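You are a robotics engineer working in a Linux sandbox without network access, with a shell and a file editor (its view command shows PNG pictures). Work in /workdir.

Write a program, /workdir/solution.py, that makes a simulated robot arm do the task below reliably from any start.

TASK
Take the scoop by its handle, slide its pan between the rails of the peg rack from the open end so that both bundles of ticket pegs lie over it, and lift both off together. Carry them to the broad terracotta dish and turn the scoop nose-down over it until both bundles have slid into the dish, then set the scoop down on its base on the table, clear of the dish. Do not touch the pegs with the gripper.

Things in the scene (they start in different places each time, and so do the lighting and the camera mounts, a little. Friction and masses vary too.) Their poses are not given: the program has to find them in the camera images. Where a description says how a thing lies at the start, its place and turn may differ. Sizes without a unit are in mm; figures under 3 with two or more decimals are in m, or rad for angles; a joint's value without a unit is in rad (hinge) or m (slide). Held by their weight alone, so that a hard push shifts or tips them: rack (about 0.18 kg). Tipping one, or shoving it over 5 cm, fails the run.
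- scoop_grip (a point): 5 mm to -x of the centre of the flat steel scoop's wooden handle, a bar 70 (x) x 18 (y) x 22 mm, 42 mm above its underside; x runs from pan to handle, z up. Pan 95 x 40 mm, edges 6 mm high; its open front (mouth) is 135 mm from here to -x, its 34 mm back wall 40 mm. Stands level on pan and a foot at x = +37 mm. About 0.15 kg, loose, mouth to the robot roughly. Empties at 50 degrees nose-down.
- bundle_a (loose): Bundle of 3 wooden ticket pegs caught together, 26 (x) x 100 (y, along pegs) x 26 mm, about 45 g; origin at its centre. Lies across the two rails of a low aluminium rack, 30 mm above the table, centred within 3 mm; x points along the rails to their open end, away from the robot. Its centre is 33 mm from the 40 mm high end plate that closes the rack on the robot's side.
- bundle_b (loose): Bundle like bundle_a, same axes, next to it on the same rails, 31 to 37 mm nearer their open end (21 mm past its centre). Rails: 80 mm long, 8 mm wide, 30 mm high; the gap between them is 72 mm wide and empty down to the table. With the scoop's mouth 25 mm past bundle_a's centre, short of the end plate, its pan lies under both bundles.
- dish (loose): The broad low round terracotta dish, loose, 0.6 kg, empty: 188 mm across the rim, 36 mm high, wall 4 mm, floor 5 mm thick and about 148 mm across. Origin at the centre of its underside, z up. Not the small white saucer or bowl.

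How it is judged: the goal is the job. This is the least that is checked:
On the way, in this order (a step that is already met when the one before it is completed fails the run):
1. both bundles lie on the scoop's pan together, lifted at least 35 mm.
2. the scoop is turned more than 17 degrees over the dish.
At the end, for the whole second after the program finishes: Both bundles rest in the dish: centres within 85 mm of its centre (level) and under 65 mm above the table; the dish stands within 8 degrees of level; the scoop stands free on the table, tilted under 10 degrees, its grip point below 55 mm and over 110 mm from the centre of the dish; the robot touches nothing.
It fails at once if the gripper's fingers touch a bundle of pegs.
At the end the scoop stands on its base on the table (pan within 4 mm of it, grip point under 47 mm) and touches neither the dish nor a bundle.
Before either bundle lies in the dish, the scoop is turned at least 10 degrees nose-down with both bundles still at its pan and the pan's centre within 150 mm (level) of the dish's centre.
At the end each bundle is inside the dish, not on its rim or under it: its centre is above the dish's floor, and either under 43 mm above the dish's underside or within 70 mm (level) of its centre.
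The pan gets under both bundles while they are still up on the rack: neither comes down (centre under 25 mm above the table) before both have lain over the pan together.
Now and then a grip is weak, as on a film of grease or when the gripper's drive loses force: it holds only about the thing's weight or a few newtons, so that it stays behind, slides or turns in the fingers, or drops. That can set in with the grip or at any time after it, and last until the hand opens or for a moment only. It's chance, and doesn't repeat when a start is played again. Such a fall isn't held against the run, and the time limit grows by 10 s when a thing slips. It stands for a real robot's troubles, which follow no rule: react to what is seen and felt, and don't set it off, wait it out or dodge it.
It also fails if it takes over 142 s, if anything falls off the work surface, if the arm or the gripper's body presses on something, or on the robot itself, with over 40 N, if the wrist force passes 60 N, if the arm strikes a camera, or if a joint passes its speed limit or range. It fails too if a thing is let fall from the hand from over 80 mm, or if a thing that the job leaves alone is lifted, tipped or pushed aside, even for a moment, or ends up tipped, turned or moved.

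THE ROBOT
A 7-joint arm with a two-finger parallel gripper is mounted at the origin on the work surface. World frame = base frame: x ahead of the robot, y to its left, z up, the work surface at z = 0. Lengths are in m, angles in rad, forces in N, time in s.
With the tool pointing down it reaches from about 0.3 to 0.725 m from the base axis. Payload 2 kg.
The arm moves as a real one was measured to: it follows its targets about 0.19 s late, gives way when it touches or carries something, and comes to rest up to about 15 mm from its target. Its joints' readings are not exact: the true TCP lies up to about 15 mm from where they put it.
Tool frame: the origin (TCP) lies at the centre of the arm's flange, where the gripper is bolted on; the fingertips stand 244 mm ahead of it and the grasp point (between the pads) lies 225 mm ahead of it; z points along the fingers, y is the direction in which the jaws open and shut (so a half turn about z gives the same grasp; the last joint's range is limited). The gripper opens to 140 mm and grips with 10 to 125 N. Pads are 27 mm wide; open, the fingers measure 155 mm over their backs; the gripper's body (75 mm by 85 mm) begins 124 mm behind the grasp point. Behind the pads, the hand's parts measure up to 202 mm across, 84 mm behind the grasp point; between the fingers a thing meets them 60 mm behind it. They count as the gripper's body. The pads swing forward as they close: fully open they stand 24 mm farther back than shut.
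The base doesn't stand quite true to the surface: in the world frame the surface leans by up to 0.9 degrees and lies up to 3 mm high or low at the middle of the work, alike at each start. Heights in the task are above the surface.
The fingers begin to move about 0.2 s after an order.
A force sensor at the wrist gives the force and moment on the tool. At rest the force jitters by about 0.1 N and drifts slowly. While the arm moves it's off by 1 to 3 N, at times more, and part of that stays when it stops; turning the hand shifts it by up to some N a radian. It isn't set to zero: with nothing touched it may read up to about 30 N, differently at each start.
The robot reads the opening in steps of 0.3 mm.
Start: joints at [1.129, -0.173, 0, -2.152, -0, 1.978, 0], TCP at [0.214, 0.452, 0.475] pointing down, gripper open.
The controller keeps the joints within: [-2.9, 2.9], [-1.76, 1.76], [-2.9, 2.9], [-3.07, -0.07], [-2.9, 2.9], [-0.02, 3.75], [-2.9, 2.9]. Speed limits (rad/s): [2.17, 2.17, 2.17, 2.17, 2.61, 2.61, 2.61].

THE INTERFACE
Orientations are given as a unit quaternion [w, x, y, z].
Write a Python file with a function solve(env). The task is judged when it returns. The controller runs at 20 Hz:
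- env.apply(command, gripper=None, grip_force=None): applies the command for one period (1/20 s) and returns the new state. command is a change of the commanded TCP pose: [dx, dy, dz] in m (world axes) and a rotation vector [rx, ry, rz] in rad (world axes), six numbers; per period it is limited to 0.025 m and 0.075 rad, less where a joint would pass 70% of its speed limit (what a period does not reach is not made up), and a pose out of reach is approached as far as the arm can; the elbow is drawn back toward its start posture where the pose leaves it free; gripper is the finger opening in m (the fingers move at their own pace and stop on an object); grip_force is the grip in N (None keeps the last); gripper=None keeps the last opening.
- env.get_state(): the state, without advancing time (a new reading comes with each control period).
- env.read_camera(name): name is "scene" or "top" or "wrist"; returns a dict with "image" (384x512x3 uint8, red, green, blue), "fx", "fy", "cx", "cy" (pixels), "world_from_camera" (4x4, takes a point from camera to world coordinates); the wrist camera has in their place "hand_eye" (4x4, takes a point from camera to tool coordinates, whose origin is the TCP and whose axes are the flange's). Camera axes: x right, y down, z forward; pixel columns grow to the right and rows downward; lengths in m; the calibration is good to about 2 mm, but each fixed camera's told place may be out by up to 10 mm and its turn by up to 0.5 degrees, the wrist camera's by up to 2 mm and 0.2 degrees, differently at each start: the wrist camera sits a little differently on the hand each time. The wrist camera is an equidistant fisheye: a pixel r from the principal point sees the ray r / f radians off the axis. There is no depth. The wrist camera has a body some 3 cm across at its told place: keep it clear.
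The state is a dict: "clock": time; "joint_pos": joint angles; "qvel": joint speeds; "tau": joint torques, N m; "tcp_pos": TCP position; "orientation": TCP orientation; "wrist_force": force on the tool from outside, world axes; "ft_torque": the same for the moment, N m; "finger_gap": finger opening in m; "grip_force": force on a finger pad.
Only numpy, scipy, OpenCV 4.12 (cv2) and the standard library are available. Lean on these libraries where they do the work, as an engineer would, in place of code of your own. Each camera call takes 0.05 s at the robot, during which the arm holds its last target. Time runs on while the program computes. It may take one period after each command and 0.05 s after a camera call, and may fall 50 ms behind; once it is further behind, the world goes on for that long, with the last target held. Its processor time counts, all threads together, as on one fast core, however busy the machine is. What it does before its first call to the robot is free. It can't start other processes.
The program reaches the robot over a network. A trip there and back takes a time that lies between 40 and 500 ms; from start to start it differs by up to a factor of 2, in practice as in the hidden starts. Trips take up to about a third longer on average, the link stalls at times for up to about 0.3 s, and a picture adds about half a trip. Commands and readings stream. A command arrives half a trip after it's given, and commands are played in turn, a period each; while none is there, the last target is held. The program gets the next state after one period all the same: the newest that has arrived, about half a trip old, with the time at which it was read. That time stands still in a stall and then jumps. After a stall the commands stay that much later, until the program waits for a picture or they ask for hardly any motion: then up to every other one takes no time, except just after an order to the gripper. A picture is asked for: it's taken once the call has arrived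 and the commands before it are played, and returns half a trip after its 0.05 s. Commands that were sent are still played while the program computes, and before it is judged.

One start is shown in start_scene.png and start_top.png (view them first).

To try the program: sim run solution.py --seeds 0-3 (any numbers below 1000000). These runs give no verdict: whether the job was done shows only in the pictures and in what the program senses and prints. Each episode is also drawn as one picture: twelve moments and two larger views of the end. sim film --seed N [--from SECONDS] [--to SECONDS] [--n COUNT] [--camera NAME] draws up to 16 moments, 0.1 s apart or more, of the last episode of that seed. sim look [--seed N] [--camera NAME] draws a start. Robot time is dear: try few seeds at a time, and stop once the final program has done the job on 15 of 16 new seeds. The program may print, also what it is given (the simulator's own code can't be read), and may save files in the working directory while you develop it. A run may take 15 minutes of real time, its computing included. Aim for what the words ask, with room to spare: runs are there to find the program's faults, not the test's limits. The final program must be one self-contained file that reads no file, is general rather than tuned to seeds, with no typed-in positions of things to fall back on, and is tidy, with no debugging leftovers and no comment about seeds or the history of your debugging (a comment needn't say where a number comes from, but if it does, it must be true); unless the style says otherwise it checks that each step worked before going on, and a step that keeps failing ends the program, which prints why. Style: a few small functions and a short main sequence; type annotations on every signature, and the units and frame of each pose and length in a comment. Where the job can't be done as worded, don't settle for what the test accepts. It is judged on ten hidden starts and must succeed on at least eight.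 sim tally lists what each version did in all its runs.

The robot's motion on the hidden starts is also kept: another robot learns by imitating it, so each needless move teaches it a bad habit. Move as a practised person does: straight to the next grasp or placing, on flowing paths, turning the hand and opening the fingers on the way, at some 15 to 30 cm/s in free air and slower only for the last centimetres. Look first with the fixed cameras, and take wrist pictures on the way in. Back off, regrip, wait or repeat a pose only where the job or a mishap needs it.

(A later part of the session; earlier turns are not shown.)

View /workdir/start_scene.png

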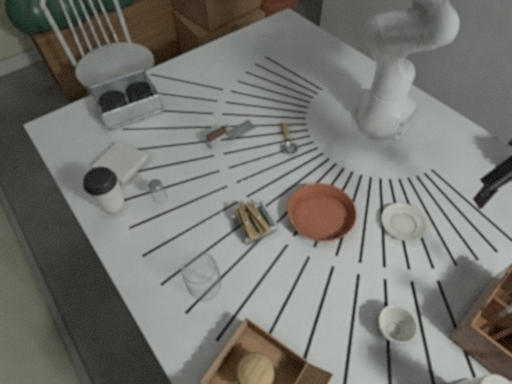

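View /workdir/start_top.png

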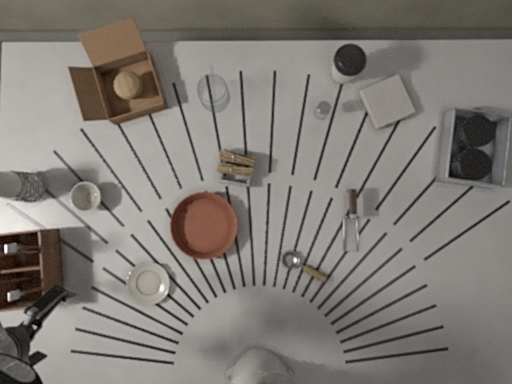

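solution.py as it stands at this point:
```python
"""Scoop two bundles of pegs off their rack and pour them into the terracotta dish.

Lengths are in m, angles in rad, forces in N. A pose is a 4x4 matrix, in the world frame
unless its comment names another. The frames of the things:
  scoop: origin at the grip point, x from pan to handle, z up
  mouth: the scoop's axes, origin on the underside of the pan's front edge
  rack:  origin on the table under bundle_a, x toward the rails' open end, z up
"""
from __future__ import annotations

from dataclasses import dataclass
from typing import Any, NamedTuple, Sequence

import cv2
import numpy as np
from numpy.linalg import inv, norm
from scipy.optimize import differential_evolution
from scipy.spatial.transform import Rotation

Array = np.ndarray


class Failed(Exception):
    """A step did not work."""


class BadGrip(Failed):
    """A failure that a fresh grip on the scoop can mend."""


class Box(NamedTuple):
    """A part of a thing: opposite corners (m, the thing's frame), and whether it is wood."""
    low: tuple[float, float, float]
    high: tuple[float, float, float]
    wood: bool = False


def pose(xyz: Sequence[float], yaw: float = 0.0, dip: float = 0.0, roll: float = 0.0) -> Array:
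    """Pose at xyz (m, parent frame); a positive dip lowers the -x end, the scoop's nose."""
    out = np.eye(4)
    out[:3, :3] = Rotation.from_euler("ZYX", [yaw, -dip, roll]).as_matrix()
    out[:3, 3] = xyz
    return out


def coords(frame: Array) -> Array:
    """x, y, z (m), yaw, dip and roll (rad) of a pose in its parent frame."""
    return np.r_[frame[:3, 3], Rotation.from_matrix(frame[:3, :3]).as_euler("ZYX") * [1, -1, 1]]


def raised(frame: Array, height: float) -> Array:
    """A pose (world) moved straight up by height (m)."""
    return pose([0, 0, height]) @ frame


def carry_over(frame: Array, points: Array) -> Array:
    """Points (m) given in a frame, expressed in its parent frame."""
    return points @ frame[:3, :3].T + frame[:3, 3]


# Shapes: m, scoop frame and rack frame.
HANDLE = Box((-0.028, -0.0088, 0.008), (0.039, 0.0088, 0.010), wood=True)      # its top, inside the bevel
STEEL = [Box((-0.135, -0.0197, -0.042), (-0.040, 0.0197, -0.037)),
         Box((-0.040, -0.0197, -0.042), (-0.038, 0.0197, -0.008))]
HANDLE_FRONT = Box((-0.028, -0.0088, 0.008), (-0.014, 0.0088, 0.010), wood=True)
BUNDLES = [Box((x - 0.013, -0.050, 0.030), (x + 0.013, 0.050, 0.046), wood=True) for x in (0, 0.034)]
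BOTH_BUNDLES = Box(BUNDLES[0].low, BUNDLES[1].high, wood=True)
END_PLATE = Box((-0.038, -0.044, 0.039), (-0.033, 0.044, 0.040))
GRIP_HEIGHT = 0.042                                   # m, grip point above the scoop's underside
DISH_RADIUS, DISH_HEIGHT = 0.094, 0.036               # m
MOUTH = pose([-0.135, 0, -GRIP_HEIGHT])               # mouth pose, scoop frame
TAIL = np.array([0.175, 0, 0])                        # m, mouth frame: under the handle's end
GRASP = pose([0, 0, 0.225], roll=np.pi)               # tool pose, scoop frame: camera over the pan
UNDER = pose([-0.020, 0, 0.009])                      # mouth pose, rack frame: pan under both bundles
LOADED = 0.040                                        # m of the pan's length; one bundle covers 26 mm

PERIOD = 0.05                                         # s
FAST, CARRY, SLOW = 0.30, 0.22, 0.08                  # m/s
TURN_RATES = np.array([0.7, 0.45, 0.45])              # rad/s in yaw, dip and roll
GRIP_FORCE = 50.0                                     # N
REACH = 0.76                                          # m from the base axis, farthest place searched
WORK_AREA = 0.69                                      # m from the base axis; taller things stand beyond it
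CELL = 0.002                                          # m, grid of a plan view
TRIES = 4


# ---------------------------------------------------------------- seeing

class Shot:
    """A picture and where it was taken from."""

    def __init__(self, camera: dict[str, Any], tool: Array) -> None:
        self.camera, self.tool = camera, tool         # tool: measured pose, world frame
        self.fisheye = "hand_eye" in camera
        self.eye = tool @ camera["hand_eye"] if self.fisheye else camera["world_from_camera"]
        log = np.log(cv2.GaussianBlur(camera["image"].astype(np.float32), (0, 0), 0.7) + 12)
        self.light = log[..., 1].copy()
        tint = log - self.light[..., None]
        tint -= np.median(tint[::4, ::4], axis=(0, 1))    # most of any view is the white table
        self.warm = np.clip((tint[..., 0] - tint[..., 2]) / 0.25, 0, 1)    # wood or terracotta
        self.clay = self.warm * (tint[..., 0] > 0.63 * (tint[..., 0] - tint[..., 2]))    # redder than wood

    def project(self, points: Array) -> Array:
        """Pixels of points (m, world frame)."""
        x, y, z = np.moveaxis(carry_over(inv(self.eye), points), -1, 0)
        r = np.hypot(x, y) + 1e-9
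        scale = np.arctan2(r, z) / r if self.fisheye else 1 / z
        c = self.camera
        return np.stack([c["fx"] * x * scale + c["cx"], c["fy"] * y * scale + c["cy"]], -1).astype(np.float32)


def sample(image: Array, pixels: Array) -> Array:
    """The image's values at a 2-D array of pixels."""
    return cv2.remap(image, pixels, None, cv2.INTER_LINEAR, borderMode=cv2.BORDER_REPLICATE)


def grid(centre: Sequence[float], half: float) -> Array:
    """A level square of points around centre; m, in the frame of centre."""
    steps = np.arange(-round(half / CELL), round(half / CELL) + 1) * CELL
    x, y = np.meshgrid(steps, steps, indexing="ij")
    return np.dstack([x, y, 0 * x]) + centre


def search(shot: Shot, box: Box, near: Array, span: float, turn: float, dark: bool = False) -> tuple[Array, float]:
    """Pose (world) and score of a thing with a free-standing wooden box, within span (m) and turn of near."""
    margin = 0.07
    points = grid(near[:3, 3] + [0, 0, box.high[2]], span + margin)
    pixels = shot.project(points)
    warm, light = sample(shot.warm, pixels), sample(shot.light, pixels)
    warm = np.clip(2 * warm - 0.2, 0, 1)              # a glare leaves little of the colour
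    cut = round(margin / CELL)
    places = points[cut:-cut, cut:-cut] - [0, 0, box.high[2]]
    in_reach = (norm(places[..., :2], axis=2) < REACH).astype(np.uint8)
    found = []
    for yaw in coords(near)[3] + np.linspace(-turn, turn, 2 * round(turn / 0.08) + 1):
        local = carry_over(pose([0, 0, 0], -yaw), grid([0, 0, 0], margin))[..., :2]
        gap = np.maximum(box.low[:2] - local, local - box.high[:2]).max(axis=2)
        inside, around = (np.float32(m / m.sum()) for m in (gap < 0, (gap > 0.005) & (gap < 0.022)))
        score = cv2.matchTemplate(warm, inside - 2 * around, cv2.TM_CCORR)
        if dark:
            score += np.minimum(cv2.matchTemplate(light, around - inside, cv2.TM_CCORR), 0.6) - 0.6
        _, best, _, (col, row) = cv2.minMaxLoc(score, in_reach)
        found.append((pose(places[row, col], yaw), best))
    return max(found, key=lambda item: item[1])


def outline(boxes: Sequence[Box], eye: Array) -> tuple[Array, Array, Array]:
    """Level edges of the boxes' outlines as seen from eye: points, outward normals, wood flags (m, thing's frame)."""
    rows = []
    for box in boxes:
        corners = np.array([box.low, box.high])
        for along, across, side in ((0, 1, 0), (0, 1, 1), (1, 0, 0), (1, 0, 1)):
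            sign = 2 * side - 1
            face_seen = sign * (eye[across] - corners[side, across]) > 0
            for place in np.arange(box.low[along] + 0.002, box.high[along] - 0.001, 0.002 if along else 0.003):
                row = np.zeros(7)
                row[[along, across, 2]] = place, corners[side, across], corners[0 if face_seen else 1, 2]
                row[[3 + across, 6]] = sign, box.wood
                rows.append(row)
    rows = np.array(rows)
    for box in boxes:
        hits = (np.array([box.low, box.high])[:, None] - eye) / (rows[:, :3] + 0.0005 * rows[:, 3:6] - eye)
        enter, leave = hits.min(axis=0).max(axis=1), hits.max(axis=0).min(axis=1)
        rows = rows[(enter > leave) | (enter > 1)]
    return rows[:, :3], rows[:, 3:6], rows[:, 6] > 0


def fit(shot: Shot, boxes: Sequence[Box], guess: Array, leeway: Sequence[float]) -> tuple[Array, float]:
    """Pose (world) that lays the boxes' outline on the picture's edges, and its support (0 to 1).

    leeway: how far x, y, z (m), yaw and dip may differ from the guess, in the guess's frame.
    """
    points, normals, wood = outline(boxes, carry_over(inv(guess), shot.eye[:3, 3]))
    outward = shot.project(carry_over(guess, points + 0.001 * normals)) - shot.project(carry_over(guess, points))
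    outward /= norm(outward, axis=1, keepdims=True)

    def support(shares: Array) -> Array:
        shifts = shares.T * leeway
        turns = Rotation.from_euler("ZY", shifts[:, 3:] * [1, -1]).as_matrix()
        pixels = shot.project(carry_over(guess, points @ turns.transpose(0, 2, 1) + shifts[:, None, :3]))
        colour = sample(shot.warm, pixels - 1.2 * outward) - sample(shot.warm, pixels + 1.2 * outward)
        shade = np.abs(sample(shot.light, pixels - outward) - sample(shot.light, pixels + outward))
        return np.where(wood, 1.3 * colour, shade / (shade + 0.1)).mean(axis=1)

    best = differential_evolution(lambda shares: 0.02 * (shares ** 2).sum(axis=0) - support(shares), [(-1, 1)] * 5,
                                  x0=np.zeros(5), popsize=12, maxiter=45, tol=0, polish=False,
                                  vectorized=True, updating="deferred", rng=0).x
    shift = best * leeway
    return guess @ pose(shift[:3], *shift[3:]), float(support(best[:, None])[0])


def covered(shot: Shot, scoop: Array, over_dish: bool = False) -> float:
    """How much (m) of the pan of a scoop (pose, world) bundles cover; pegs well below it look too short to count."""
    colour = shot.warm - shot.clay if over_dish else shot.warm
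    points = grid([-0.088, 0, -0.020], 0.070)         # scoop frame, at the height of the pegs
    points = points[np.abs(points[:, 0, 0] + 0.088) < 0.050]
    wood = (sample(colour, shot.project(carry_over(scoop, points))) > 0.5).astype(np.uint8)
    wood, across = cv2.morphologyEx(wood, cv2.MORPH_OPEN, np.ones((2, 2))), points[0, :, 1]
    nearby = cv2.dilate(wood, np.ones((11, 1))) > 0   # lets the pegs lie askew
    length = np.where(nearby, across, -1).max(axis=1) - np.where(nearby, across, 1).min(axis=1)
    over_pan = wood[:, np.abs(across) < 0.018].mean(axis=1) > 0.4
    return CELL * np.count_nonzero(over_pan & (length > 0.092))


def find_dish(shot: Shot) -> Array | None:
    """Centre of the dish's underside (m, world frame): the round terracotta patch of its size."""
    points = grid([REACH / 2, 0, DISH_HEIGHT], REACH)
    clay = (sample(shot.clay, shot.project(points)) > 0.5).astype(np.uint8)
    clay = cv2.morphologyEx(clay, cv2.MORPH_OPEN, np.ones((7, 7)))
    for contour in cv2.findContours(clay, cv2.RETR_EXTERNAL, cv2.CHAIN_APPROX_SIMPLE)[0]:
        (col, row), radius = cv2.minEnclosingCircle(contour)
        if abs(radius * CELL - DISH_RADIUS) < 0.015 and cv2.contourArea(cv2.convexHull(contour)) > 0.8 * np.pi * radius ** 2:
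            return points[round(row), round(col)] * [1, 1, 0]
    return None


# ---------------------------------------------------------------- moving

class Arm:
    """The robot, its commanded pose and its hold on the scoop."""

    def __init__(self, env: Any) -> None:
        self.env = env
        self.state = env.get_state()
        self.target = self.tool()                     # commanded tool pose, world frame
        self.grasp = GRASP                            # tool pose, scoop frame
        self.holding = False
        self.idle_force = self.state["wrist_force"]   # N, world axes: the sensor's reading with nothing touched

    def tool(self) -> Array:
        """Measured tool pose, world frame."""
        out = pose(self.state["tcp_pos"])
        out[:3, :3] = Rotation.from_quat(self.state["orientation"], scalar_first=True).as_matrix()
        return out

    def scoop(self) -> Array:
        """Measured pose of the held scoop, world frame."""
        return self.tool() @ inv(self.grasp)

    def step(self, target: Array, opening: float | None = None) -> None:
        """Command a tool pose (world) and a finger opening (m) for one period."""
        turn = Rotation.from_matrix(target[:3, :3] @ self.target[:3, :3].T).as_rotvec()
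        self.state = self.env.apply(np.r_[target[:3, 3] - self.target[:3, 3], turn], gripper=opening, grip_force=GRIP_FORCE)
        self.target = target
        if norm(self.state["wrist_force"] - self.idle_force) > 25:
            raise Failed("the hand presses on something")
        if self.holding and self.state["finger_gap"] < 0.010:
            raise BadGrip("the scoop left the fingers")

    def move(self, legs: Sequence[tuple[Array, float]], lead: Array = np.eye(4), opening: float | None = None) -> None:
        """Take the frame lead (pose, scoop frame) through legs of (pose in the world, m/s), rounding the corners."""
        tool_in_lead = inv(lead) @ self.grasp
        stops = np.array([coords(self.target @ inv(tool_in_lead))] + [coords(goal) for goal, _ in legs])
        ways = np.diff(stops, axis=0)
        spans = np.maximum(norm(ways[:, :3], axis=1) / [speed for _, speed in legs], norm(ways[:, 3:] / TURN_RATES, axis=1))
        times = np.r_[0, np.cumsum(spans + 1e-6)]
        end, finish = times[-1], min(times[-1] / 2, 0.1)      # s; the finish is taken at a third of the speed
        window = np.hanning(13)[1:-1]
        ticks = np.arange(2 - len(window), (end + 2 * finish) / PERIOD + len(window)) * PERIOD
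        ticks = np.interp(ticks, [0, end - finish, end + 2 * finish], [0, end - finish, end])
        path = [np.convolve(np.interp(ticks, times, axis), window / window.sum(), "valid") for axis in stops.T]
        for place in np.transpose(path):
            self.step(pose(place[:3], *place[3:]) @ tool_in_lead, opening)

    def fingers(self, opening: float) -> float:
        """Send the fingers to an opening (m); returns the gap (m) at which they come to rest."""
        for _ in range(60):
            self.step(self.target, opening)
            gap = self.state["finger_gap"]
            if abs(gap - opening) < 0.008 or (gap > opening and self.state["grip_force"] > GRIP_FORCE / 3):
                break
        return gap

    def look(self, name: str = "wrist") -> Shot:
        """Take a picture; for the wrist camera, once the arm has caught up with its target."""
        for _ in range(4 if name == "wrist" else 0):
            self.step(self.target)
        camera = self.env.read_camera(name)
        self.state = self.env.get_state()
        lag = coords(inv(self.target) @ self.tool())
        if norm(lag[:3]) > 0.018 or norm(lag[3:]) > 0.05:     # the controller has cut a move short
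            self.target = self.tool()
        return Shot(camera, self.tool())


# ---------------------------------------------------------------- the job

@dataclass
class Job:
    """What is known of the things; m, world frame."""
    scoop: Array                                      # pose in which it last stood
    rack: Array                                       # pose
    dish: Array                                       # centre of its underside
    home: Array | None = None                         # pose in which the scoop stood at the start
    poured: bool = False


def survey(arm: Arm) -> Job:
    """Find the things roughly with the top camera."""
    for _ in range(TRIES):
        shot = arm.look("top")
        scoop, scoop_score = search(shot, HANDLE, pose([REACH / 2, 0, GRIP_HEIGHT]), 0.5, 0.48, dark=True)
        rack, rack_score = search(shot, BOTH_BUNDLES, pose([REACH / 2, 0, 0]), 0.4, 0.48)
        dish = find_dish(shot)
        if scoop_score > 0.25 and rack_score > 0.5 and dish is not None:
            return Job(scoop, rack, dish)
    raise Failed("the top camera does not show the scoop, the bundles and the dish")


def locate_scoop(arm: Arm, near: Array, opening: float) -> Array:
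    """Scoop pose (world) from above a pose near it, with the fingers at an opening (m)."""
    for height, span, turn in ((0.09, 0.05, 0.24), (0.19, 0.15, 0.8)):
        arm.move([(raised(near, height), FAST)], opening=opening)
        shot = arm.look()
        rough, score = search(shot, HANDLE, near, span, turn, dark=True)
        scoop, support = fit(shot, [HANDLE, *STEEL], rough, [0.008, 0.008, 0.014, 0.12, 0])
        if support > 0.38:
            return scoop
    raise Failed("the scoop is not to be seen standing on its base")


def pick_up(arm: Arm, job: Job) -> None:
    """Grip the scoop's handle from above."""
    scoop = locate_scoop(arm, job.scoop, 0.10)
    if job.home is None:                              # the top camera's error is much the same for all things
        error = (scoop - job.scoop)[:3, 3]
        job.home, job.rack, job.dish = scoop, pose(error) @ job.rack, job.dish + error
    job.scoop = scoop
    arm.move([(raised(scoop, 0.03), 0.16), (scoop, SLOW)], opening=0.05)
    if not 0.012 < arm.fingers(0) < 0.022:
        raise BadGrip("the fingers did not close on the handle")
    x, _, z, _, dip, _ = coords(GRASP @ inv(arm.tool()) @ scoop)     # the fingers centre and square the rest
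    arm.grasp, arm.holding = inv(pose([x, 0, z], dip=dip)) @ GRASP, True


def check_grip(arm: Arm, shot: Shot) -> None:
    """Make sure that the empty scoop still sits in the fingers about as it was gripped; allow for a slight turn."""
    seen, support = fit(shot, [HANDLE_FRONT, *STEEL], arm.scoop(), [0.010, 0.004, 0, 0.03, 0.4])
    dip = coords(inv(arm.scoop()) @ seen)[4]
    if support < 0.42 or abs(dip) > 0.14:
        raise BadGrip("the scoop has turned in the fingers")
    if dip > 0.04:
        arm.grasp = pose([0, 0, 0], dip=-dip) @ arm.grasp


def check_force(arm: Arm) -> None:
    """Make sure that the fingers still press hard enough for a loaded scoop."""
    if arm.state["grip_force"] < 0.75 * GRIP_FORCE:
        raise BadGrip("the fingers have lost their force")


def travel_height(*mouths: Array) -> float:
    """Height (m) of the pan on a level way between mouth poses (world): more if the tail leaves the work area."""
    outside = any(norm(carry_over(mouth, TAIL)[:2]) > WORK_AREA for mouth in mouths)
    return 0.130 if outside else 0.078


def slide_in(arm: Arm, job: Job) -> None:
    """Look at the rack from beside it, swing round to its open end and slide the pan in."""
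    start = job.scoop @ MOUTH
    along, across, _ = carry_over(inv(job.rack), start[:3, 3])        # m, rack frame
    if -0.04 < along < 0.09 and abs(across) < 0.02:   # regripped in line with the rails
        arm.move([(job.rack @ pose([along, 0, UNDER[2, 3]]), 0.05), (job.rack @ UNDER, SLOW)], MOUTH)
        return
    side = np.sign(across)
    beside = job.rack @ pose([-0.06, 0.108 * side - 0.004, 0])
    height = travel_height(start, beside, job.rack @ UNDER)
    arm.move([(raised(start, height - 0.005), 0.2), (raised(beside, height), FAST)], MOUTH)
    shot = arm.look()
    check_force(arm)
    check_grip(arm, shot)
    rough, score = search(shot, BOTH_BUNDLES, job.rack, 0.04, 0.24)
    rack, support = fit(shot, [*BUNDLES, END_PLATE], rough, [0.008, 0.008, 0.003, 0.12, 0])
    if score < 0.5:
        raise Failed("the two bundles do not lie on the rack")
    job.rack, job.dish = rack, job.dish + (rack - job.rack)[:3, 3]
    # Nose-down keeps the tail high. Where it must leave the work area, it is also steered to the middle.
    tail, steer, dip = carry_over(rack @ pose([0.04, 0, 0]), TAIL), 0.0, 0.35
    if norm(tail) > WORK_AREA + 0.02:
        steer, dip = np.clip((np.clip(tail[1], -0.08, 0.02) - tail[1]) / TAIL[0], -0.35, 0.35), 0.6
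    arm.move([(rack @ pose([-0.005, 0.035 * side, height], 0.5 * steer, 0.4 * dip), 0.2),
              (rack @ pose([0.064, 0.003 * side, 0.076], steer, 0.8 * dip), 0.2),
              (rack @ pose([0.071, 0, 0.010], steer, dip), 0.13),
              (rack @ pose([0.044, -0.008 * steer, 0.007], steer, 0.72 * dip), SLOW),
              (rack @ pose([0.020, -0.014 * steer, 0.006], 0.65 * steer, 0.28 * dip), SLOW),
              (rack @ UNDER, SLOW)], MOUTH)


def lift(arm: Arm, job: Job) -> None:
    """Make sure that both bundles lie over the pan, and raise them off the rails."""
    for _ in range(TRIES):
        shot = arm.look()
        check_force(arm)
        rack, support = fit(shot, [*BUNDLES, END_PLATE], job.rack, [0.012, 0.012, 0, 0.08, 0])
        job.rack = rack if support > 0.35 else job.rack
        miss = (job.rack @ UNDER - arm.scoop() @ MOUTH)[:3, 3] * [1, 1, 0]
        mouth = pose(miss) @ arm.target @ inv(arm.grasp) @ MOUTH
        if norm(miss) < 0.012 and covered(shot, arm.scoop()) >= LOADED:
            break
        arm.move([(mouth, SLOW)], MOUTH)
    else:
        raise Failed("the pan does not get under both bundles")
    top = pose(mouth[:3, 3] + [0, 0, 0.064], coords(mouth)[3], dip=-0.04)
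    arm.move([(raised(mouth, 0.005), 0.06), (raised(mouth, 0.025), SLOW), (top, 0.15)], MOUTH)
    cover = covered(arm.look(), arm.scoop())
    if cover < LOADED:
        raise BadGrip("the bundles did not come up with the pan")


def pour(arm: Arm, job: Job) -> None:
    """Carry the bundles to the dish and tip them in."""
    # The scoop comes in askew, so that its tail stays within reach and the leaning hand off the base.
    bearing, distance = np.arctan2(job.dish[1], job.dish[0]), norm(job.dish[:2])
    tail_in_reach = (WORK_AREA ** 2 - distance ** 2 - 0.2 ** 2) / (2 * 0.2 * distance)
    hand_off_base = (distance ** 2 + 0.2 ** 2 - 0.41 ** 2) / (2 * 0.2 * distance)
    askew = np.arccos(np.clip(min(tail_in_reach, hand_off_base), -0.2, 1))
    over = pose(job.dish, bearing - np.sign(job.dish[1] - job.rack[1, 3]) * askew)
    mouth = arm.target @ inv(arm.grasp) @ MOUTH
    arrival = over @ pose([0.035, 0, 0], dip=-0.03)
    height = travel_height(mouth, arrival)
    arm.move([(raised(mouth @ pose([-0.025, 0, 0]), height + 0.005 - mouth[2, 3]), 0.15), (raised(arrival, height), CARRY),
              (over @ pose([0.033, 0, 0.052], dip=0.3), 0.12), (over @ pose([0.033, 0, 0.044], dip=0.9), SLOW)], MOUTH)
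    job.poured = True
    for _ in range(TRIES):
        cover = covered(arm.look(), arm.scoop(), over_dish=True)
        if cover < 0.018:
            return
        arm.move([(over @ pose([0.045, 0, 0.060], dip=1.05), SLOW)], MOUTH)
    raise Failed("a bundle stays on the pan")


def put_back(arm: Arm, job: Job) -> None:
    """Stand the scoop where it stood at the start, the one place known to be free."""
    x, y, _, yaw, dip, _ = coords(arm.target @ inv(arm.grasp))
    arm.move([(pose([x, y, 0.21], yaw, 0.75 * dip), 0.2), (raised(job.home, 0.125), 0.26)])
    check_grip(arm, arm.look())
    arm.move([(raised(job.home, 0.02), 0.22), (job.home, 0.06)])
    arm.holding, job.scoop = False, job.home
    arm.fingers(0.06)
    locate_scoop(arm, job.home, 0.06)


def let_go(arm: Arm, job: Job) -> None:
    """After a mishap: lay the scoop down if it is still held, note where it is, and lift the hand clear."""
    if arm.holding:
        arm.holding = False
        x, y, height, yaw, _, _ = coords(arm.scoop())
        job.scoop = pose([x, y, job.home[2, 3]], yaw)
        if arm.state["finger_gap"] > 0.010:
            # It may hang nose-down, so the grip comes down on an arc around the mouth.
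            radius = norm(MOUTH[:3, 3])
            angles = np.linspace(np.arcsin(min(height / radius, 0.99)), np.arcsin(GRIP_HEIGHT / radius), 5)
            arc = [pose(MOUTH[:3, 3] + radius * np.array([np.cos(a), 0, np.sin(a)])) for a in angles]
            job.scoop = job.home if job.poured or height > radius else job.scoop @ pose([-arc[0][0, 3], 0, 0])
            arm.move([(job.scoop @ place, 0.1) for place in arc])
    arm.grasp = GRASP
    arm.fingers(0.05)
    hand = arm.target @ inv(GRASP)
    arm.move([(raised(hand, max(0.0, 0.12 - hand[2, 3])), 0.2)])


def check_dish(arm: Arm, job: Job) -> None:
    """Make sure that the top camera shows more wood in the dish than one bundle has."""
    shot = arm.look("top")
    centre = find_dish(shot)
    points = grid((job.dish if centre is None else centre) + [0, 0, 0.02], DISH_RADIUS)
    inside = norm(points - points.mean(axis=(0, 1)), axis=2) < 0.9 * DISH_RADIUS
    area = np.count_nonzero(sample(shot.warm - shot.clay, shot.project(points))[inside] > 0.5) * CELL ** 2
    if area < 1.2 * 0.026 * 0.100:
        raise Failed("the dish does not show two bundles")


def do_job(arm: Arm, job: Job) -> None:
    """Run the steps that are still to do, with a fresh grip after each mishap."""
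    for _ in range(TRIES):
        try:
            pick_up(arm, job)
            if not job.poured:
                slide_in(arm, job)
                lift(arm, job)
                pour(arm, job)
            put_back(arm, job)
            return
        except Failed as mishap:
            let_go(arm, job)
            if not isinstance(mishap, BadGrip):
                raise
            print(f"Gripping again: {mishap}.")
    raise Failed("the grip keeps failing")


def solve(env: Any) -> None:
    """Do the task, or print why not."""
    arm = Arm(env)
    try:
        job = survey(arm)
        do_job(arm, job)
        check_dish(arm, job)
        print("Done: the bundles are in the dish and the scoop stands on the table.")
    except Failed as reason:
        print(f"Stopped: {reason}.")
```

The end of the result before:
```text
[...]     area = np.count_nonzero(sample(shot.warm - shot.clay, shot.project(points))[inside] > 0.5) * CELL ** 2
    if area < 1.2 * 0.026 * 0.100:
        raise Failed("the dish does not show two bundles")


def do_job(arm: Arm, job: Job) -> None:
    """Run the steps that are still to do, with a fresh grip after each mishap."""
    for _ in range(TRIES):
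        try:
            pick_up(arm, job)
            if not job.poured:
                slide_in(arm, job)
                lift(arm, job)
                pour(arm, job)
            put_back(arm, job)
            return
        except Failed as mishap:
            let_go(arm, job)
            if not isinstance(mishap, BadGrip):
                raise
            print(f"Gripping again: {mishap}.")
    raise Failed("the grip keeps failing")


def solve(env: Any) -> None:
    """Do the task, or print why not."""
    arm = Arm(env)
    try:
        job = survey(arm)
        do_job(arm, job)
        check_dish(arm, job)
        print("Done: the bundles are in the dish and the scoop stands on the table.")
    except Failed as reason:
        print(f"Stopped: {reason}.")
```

```bash
cd /workdir; python3 - <<'E'
s=open('solution.py').read()
def R(a,b):
    global s
    assert a in s,a
    s=s.replace(a,b)
R("carry_over","transform")
R("from dataclasses import dataclass\n","from dataclasses import dataclass\nfrom operator import itemgetter\n")
R("key=lambda item: item[1]","key=itemgetter(1)")
R('''    best = differential_evolution(lambda shares: 0.02 * (shares ** 2).sum(axis=0) - support(shares), [(-1, 1)] * 5,
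                                  x0=np.zeros(5), popsize=12, maxiter=45, tol=0, polish=False,
''','''    def cost(shares: Array) -> Array:
        return 0.02 * (shares ** 2).sum(axis=0) - support(shares)

    best = differential_evolution(cost, [(-1, 1)] * 5, x0=np.zeros(5), popsize=12, maxiter=45, tol=0, polish=False,
''')
R("    def support(shares: Array) -> Array:\n","    def support(shares: Array) -> Array:              # one column per candidate, in shares of the leeway\n")
R('''        self.camera, self.tool = camera, tool         # tool: measured pose, world frame
''','''        """tool: the measured tool pose, world frame; the camera's pose, eye, is in the world frame too."""
        self.camera = camera
''')
R("# Shapes: m, scoop frame and rack frame.","# Outlines as the cameras see them: m, scoop frame and rack frame.")
R('''    """Pose (world) and score of a thing with a free-standing wooden box, within span (m) and turn of near."""
    margin = 0.07
''','''    """Pose (world) and score (up to 1) of a thing, by a wooden box of it that has no other wood around it.

    It is sought within span (m) and turn (rad) of the pose near (world); dark wood must also be darker than the table.
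    """
    margin = 0.07                                     # m, half the template's side
''')
R('''        if abs(radius * CELL - DISH_RADIUS) < 0.015 and cv2.contourArea(cv2.convexHull(contour)) > 0.8 * np.pi * radius ** 2:
''','''        is_round = cv2.contourArea(cv2.convexHull(contour)) > 0.8 * np.pi * radius ** 2
        if is_round and abs(radius * CELL - DISH_RADIUS) < 0.015:
''')
R('''        self.state = self.env.apply(np.r_[target[:3, 3] - self.target[:3, 3], turn], gripper=opening, grip_force=GRIP_FORCE)
''','''        shift = target[:3, 3] - self.target[:3, 3]
        self.state = self.env.apply(np.r_[shift, turn], gripper=opening, grip_force=GRIP_FORCE)
''')
R("self.idle_force) > 25:","self.idle_force) > PRESS_LIMIT:")
R('self.holding and self.state["finger_gap"] < 0.010','self.holding and self.state["finger_gap"] < EMPTY_GAP')
R('arm.state["finger_gap"] > 0.010','arm.state["finger_gap"] > EMPTY_GAP')
R("if not 0.012 < arm.fingers(0) < 0.022:","if not EMPTY_GAP < arm.fingers(0) < 0.022:        # m")
R("GRIP_FORCE = 50.0                                     # N\n","""GRIP_FORCE, FIRM = 50.0, 37.0                         # N on a pad: ordered, and the least that will do
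PRESS_LIMIT = 25.0                                    # N at the wrist
EMPTY_GAP = 0.010                                     # m between the fingers; the handle is 18 mm wide
""")
R("0.75 * GRIP_FORCE","FIRM"); R("> GRIP_FORCE / 3","> FIRM"); R("for _ in range(60):","for _ in range(45):")
R('''        raise BadGrip("the fingers did not close on the handle")
''','''        raise BadGrip("the fingers did not close on the handle")
    check_force(arm)
''')
a=s.index("def check_force"); b=s.index("def travel_height"); cf=s[a:b]; s=s[:a]+s[b:]
R("def pick_up(",cf.replace("still press","press")+"def pick_up(")
R('''        spans = np.maximum(norm(ways[:, :3], axis=1) / [speed for _, speed in legs], norm(ways[:, 3:] / TURN_RATES, axis=1))
''','''        speeds = [speed for _, speed in legs]
        spans = np.maximum(norm(ways[:, :3], axis=1) / speeds, norm(ways[:, 3:] / TURN_RATES, axis=1))    # s
''')
R('''        lag = coords(inv(self.target) @ self.tool())
''','''        lag = coords(inv(self.target) @ self.tool())  # m and rad, tool frame
''')
R("    poured: bool = False\n","    carried_off: bool = False                         # the bundles have been taken away from the rack\n")
R("    job.poured = True\n",""); R("job.poured","job.carried_off")
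R("rough, score = search(shot, HANDLE","rough, _ = search(shot, HANDLE")
R("(0.19, 0.15, 0.8)):\n","(0.19, 0.15, 0.8)):      # m, m, rad\n")
a=s.index("def slide_in("); b=s.index("def lift(")
s=s[:a]+'''def locate_rack(arm: Arm, job: Job) -> None:
    """From beside the rack, check the grip and refine the rack's pose, and the dish's place with it."""
    shot = arm.look()
    check_force(arm)
    check_grip(arm, shot)
    rough, score = search(shot, BOTH_BUNDLES, job.rack, 0.04, 0.24)
    if score < 0.5:
        raise Failed("the two bundles do not lie on the rack")
    rack, _ = fit(shot, [*BUNDLES, END_PLATE], rough, [0.008, 0.008, 0.003, 0.12, 0])
    job.rack, job.dish = rack, job.dish + (rack - job.rack)[:3, 3]


def entry(rack: Array, side: float, height: float) -> list[tuple[Array, float]]:
    """The mouth's legs (world pose, m/s) from a height (m) on one side of a rack (pose, world) to under the bundles."""
    # Nose-down keeps the tail high. Where it must leave the work area, it is also steered to the middle.
    tail, steer, dip = transform(rack @ pose([0.04, 0, 0]), TAIL), 0.0, 0.35      # m, world frame; rad; rad
    if norm(tail) > WORK_AREA + 0.02:
        steer, dip = np.clip((np.clip(tail[1], -0.08, 0.02) - tail[1]) / TAIL[0], -0.35, 0.35), 0.6
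    legs = [(pose([-0.005, 0.035 * side, height], 0.5 * steer, 0.4 * dip), 0.2),      # m, rack frame
            (pose([0.064, 0.003 * side, 0.076], steer, 0.8 * dip), 0.2),
            (pose([0.071, 0, 0.010], steer, dip), 0.13),
            (pose([0.044, -0.008 * steer, 0.007], steer, 0.72 * dip), SLOW),
            (pose([0.020, -0.014 * steer, 0.006], 0.65 * steer, 0.28 * dip), SLOW),
            (UNDER, SLOW)]
    return [(rack @ place, speed) for place, speed in legs]


def slide_in(arm: Arm, job: Job) -> None:
    """Look at the rack from beside it, swing round to its open end and slide the pan in."""
    start = job.scoop @ MOUTH                         # mouth pose, world frame
    along, across, _ = transform(inv(job.rack), start[:3, 3])         # m, rack frame
    if -0.04 < along < 0.09 and abs(across) < 0.02:   # regripped in line with the rails
        arm.move([(job.rack @ pose([along, 0, UNDER[2, 3]]), 0.05), (job.rack @ UNDER, SLOW)], MOUTH)
        return
    side = np.sign(across)
    beside = job.rack @ pose([-0.06, 0.108 * side - 0.004, 0])        # mouth pose, world frame
    height = travel_height(start, beside, job.rack @ UNDER)
    arm.move([(raised(start, height - 0.005), 0.2), (raised(beside, height), FAST)], MOUTH)
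    locate_rack(arm, job)
    arm.move(entry(job.rack, side, height), MOUTH)


'''+s[b:]
R("[:3, 3] * [1, 1, 0]\n        mouth = pose(miss) @ arm.target @ inv(arm.grasp) @ MOUTH\n","[:3, 3] * [1, 1, 0]    # m, world frame\n        mouth = pose(miss) @ arm.target @ inv(arm.grasp) @ MOUTH              # corrected target, world frame\n")
R("coords(mouth)[3], dip=-0.04)\n","coords(mouth)[3], dip=-0.04)    # mouth pose, world frame\n")
R('''    cover = covered(arm.look(), arm.scoop())
    if cover < LOADED:''','''    if covered(arm.look(), arm.scoop()) < LOADED:''')
a=s.index("def pour("); b=s.index("def put_back(")
s=s[:a]+'''def pouring_frame(job: Job) -> Array:
    """Pose (world) at the dish's centre, turned so that the tail stays in the work area and the hand off the base."""
    bearing, distance = np.arctan2(job.dish[1], job.dish[0]), norm(job.dish[:2])
    span, keep_off = 0.2, 0.41                        # m: dish to tail and to leaning wrist; wrist to base axis
    tail_inside = (WORK_AREA ** 2 - distance ** 2 - span ** 2) / (2 * span * distance)
    wrist_clear = (distance ** 2 + span ** 2 - keep_off ** 2) / (2 * span * distance)
    askew = np.arccos(np.clip(min(tail_inside, wrist_clear), -0.2, 1))
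    return pose(job.dish, bearing - np.sign(job.dish[1] - job.rack[1, 3]) * askew)


def pour(arm: Arm, job: Job) -> None:
    """Carry the bundles to the dish and tip them in."""
    over = pouring_frame(job)
    start = arm.target @ inv(arm.grasp) @ MOUTH @ pose([-0.025, 0, 0])    # mouth poses, world frame
    arrival = over @ pose([0.035, 0, 0], dip=-0.03)
    height = travel_height(start @ pose([0.025, 0, 0]), arrival)
    job.carried_off = True
    arm.move([(raised(start, height + 0.005 - start[2, 3]), 0.15), (raised(arrival, height), CARRY),
              (over @ pose([0.033, 0, 0.052], dip=0.3), 0.12),            # m, pouring frame
              (over @ pose([0.033, 0, 0.044], dip=0.9), SLOW)], MOUTH)
    for _ in range(TRIES):
        if covered(arm.look(), arm.scoop(), over_dish=True) < LOADED / 2:
            return
        arm.move([(over @ pose([0.045, 0, 0.060], dip=1.05), SLOW)], MOUTH)
    raise Failed("a bundle stays on the pan")


'''+s[b:]
R('''    start = arm.target @ inv(arm.grasp) @ MOUTH @ pose([-0.025, 0, 0])    # mouth poses, world frame
    arrival = over @ pose([0.035, 0, 0], dip=-0.03)
    height = travel_height(start @ pose([0.025, 0, 0]), arrival)
    job.carried_off = True
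    arm.move([(raised(start, height + 0.005 - start[2, 3]), 0.15), (raised(arrival, height), CARRY),
''','''    start = arm.target @ inv(arm.grasp) @ MOUTH       # mouth poses, world frame
    arrival = over @ pose([0.035, 0, 0], dip=-0.03)
    height = travel_height(start, arrival)
    job.carried_off = True
    arm.move([(raised(start @ pose([-0.025, 0, 0]), height + 0.005 - start[2, 3]), 0.15),
              (raised(arrival, height), CARRY),
''')
R("coords(arm.target @ inv(arm.grasp))\n","coords(arm.target @ inv(arm.grasp))       # m and rad, world frame\n")
R("= coords(arm.scoop())\n","= coords(arm.scoop())                 # m and rad, world frame\n")
R('''            radius = norm(MOUTH[:3, 3])
''','''            radius = norm(MOUTH[:3, 3])               # m; the arc's poses are in the frame of the laid scoop
''')
R('''            job.scoop = job.home if job.carried_off or height > radius else job.scoop @ pose([-arc[0][0, 3], 0, 0])
''','''            go_home = job.carried_off or height > radius
            job.scoop = job.home if go_home else job.scoop @ pose([-arc[0][0, 3], 0, 0])
''')
R("    hand = arm.target @ inv(GRASP)\n","    hand = arm.target @ inv(GRASP)                    # pose of the grasp point, world frame\n")
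R("    if area < 1.2 * 0.026 * 0.100:\n","    if area < 1.2 * 0.026 * 0.100:                    # m^2\n")
R("        error = (scoop - job.scoop)[:3, 3]\n","        error = (scoop - job.scoop)[:3, 3]            # m, world frame\n")
R("    dip = coords(inv(arm.scoop()) @ seen)[4]\n","    dip = coords(inv(arm.scoop()) @ seen)[4]          # rad, about the grip point\n")
R("# m from the base axis; taller things stand beyond it","# m from the base axis; tall things may stand beyond it")
open('solution.py','w').write(s)
E
awk 'length>120{print FILENAME": "FNR": "length}' solution.py; wc -l solution.py; python3 mc.py | head -6; python3 -m pyflakes solution.py 2>&1 | head -3; sim run solution.py --seeds 2000-2007 | grep -v 'printed'
```

```text
531 solution.py
seed 2000: ran (32.42 s, 0.61 s of it while the program computed)
  peaks (forces smoothed over 0.04 s; joint_speed as a share of its limit): {'wrist_N': 4.32, 'joint_speed': 0.58}
    Done: the bundles are in the dish and the scoop stands on the table.
seed 2001: ran (40.63 s, 0.68 s of it while the program computed)
  peaks (forces smoothed over 0.04 s; joint_speed as a share of its limit): {'wrist_N': 4.54, 'joint_speed': 0.57}
    Gripping again: the scoop left the fingers.
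    Done: the bundles are in the dish and the scoop stands on the table.
seed 2002: ran (32.92 s, 0.65 s of it while the program computed)
  peaks (forces smoothed over 0.04 s; joint_speed as a share of its limit): {'wrist_N': 7.43, 'joint_speed': 0.62}
    Done: the bundles are in the dish and the scoop stands on the table.
seed 2003: ran (32.4 s, 0.7 s of it while the program computed)
  peaks (forces smoothed over 0.04 s; joint_speed as a share of its limit): {'wrist_N': 4.17, 'joint_speed': 0.49}
    Done: the bundles are in the dish and the scoop stands on the table.
seed 2004: ran (35.54 s, 0.59 s of it while the program computed)
  peaks (forces smoothed over 0.04 s; joint_speed as a share of its limit): {'wrist_N': 5.14, 'joint_speed': 0.69}
    Done: the bundles are in the dish and the scoop stands on the table.
seed 2005: ran (31.53 s, 0.56 s of it while the program computed)
  peaks (forces smoothed over 0.04 s; joint_speed as a share of its limit): {'wrist_N': 4.66, 'joint_speed': 0.45}
    Done: the bundles are in the dish and the scoop stands on the table.
seed 2006: ran (5.0 s, 0.89 s of it while the program computed)
  peaks (forces smoothed over 0.04 s; joint_speed as a share of its limit): {'wrist_N': 0.06, 'joint_speed': 0.0}
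    Stopped: the top camera does not show the scoop, the bundles and the dish.
seed 2007: ran (42.21 s, 0.7 s of it while the program computed)
  peaks (forces smoothed over 0.04 s; joint_speed as a share of its limit): {'wrist_N': 4.44, 'joint_speed': 0.52}
    Gripping again: the scoop left the fingers.
    Done: the bundles are in the dish and the scoop stands on the table.
seed 2000 drawn, picture: /workdir/pics/film_72_2000.png
seed 2001 drawn, picture: /workdir/pics/film_72_2001.png
seed 2002 drawn, picture: /workdir/pics/film_72_2002.png
seed 2003 drawn, picture: /workdir/pics/film_72_2003.png
seed 2004 drawn, picture: /workdir/pics/film_72_2004.png
seed 2005 drawn, picture: /workdir/pics/film_72_2005.png
seed 2007 drawn, picture: /workdir/pics/film_72_2007.png
8 run
Traceback (most recent call last):
  File "/workdir/mc.py", line 17, in <module>
    if norm(sc[:2,3])>.73 or norm(d-r[:3,3])<.18 or norm(d)>.70 or norm(d)<.42 or sd*(sc[1,3]-r[1,3])<.13 or sd*(r[1,3]-d[1])<.1 or norm(carry_over(sc,np.array([.04,0,0]))[:2]-g)<.08 or norm(carry_over(sc,np.array([.04,0,0]))[:2]-[.735,-.18])<.06: continue
                                                                                                                                         ^^^^^^^^^^
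NameError: name 'carry_over' is not defined
```

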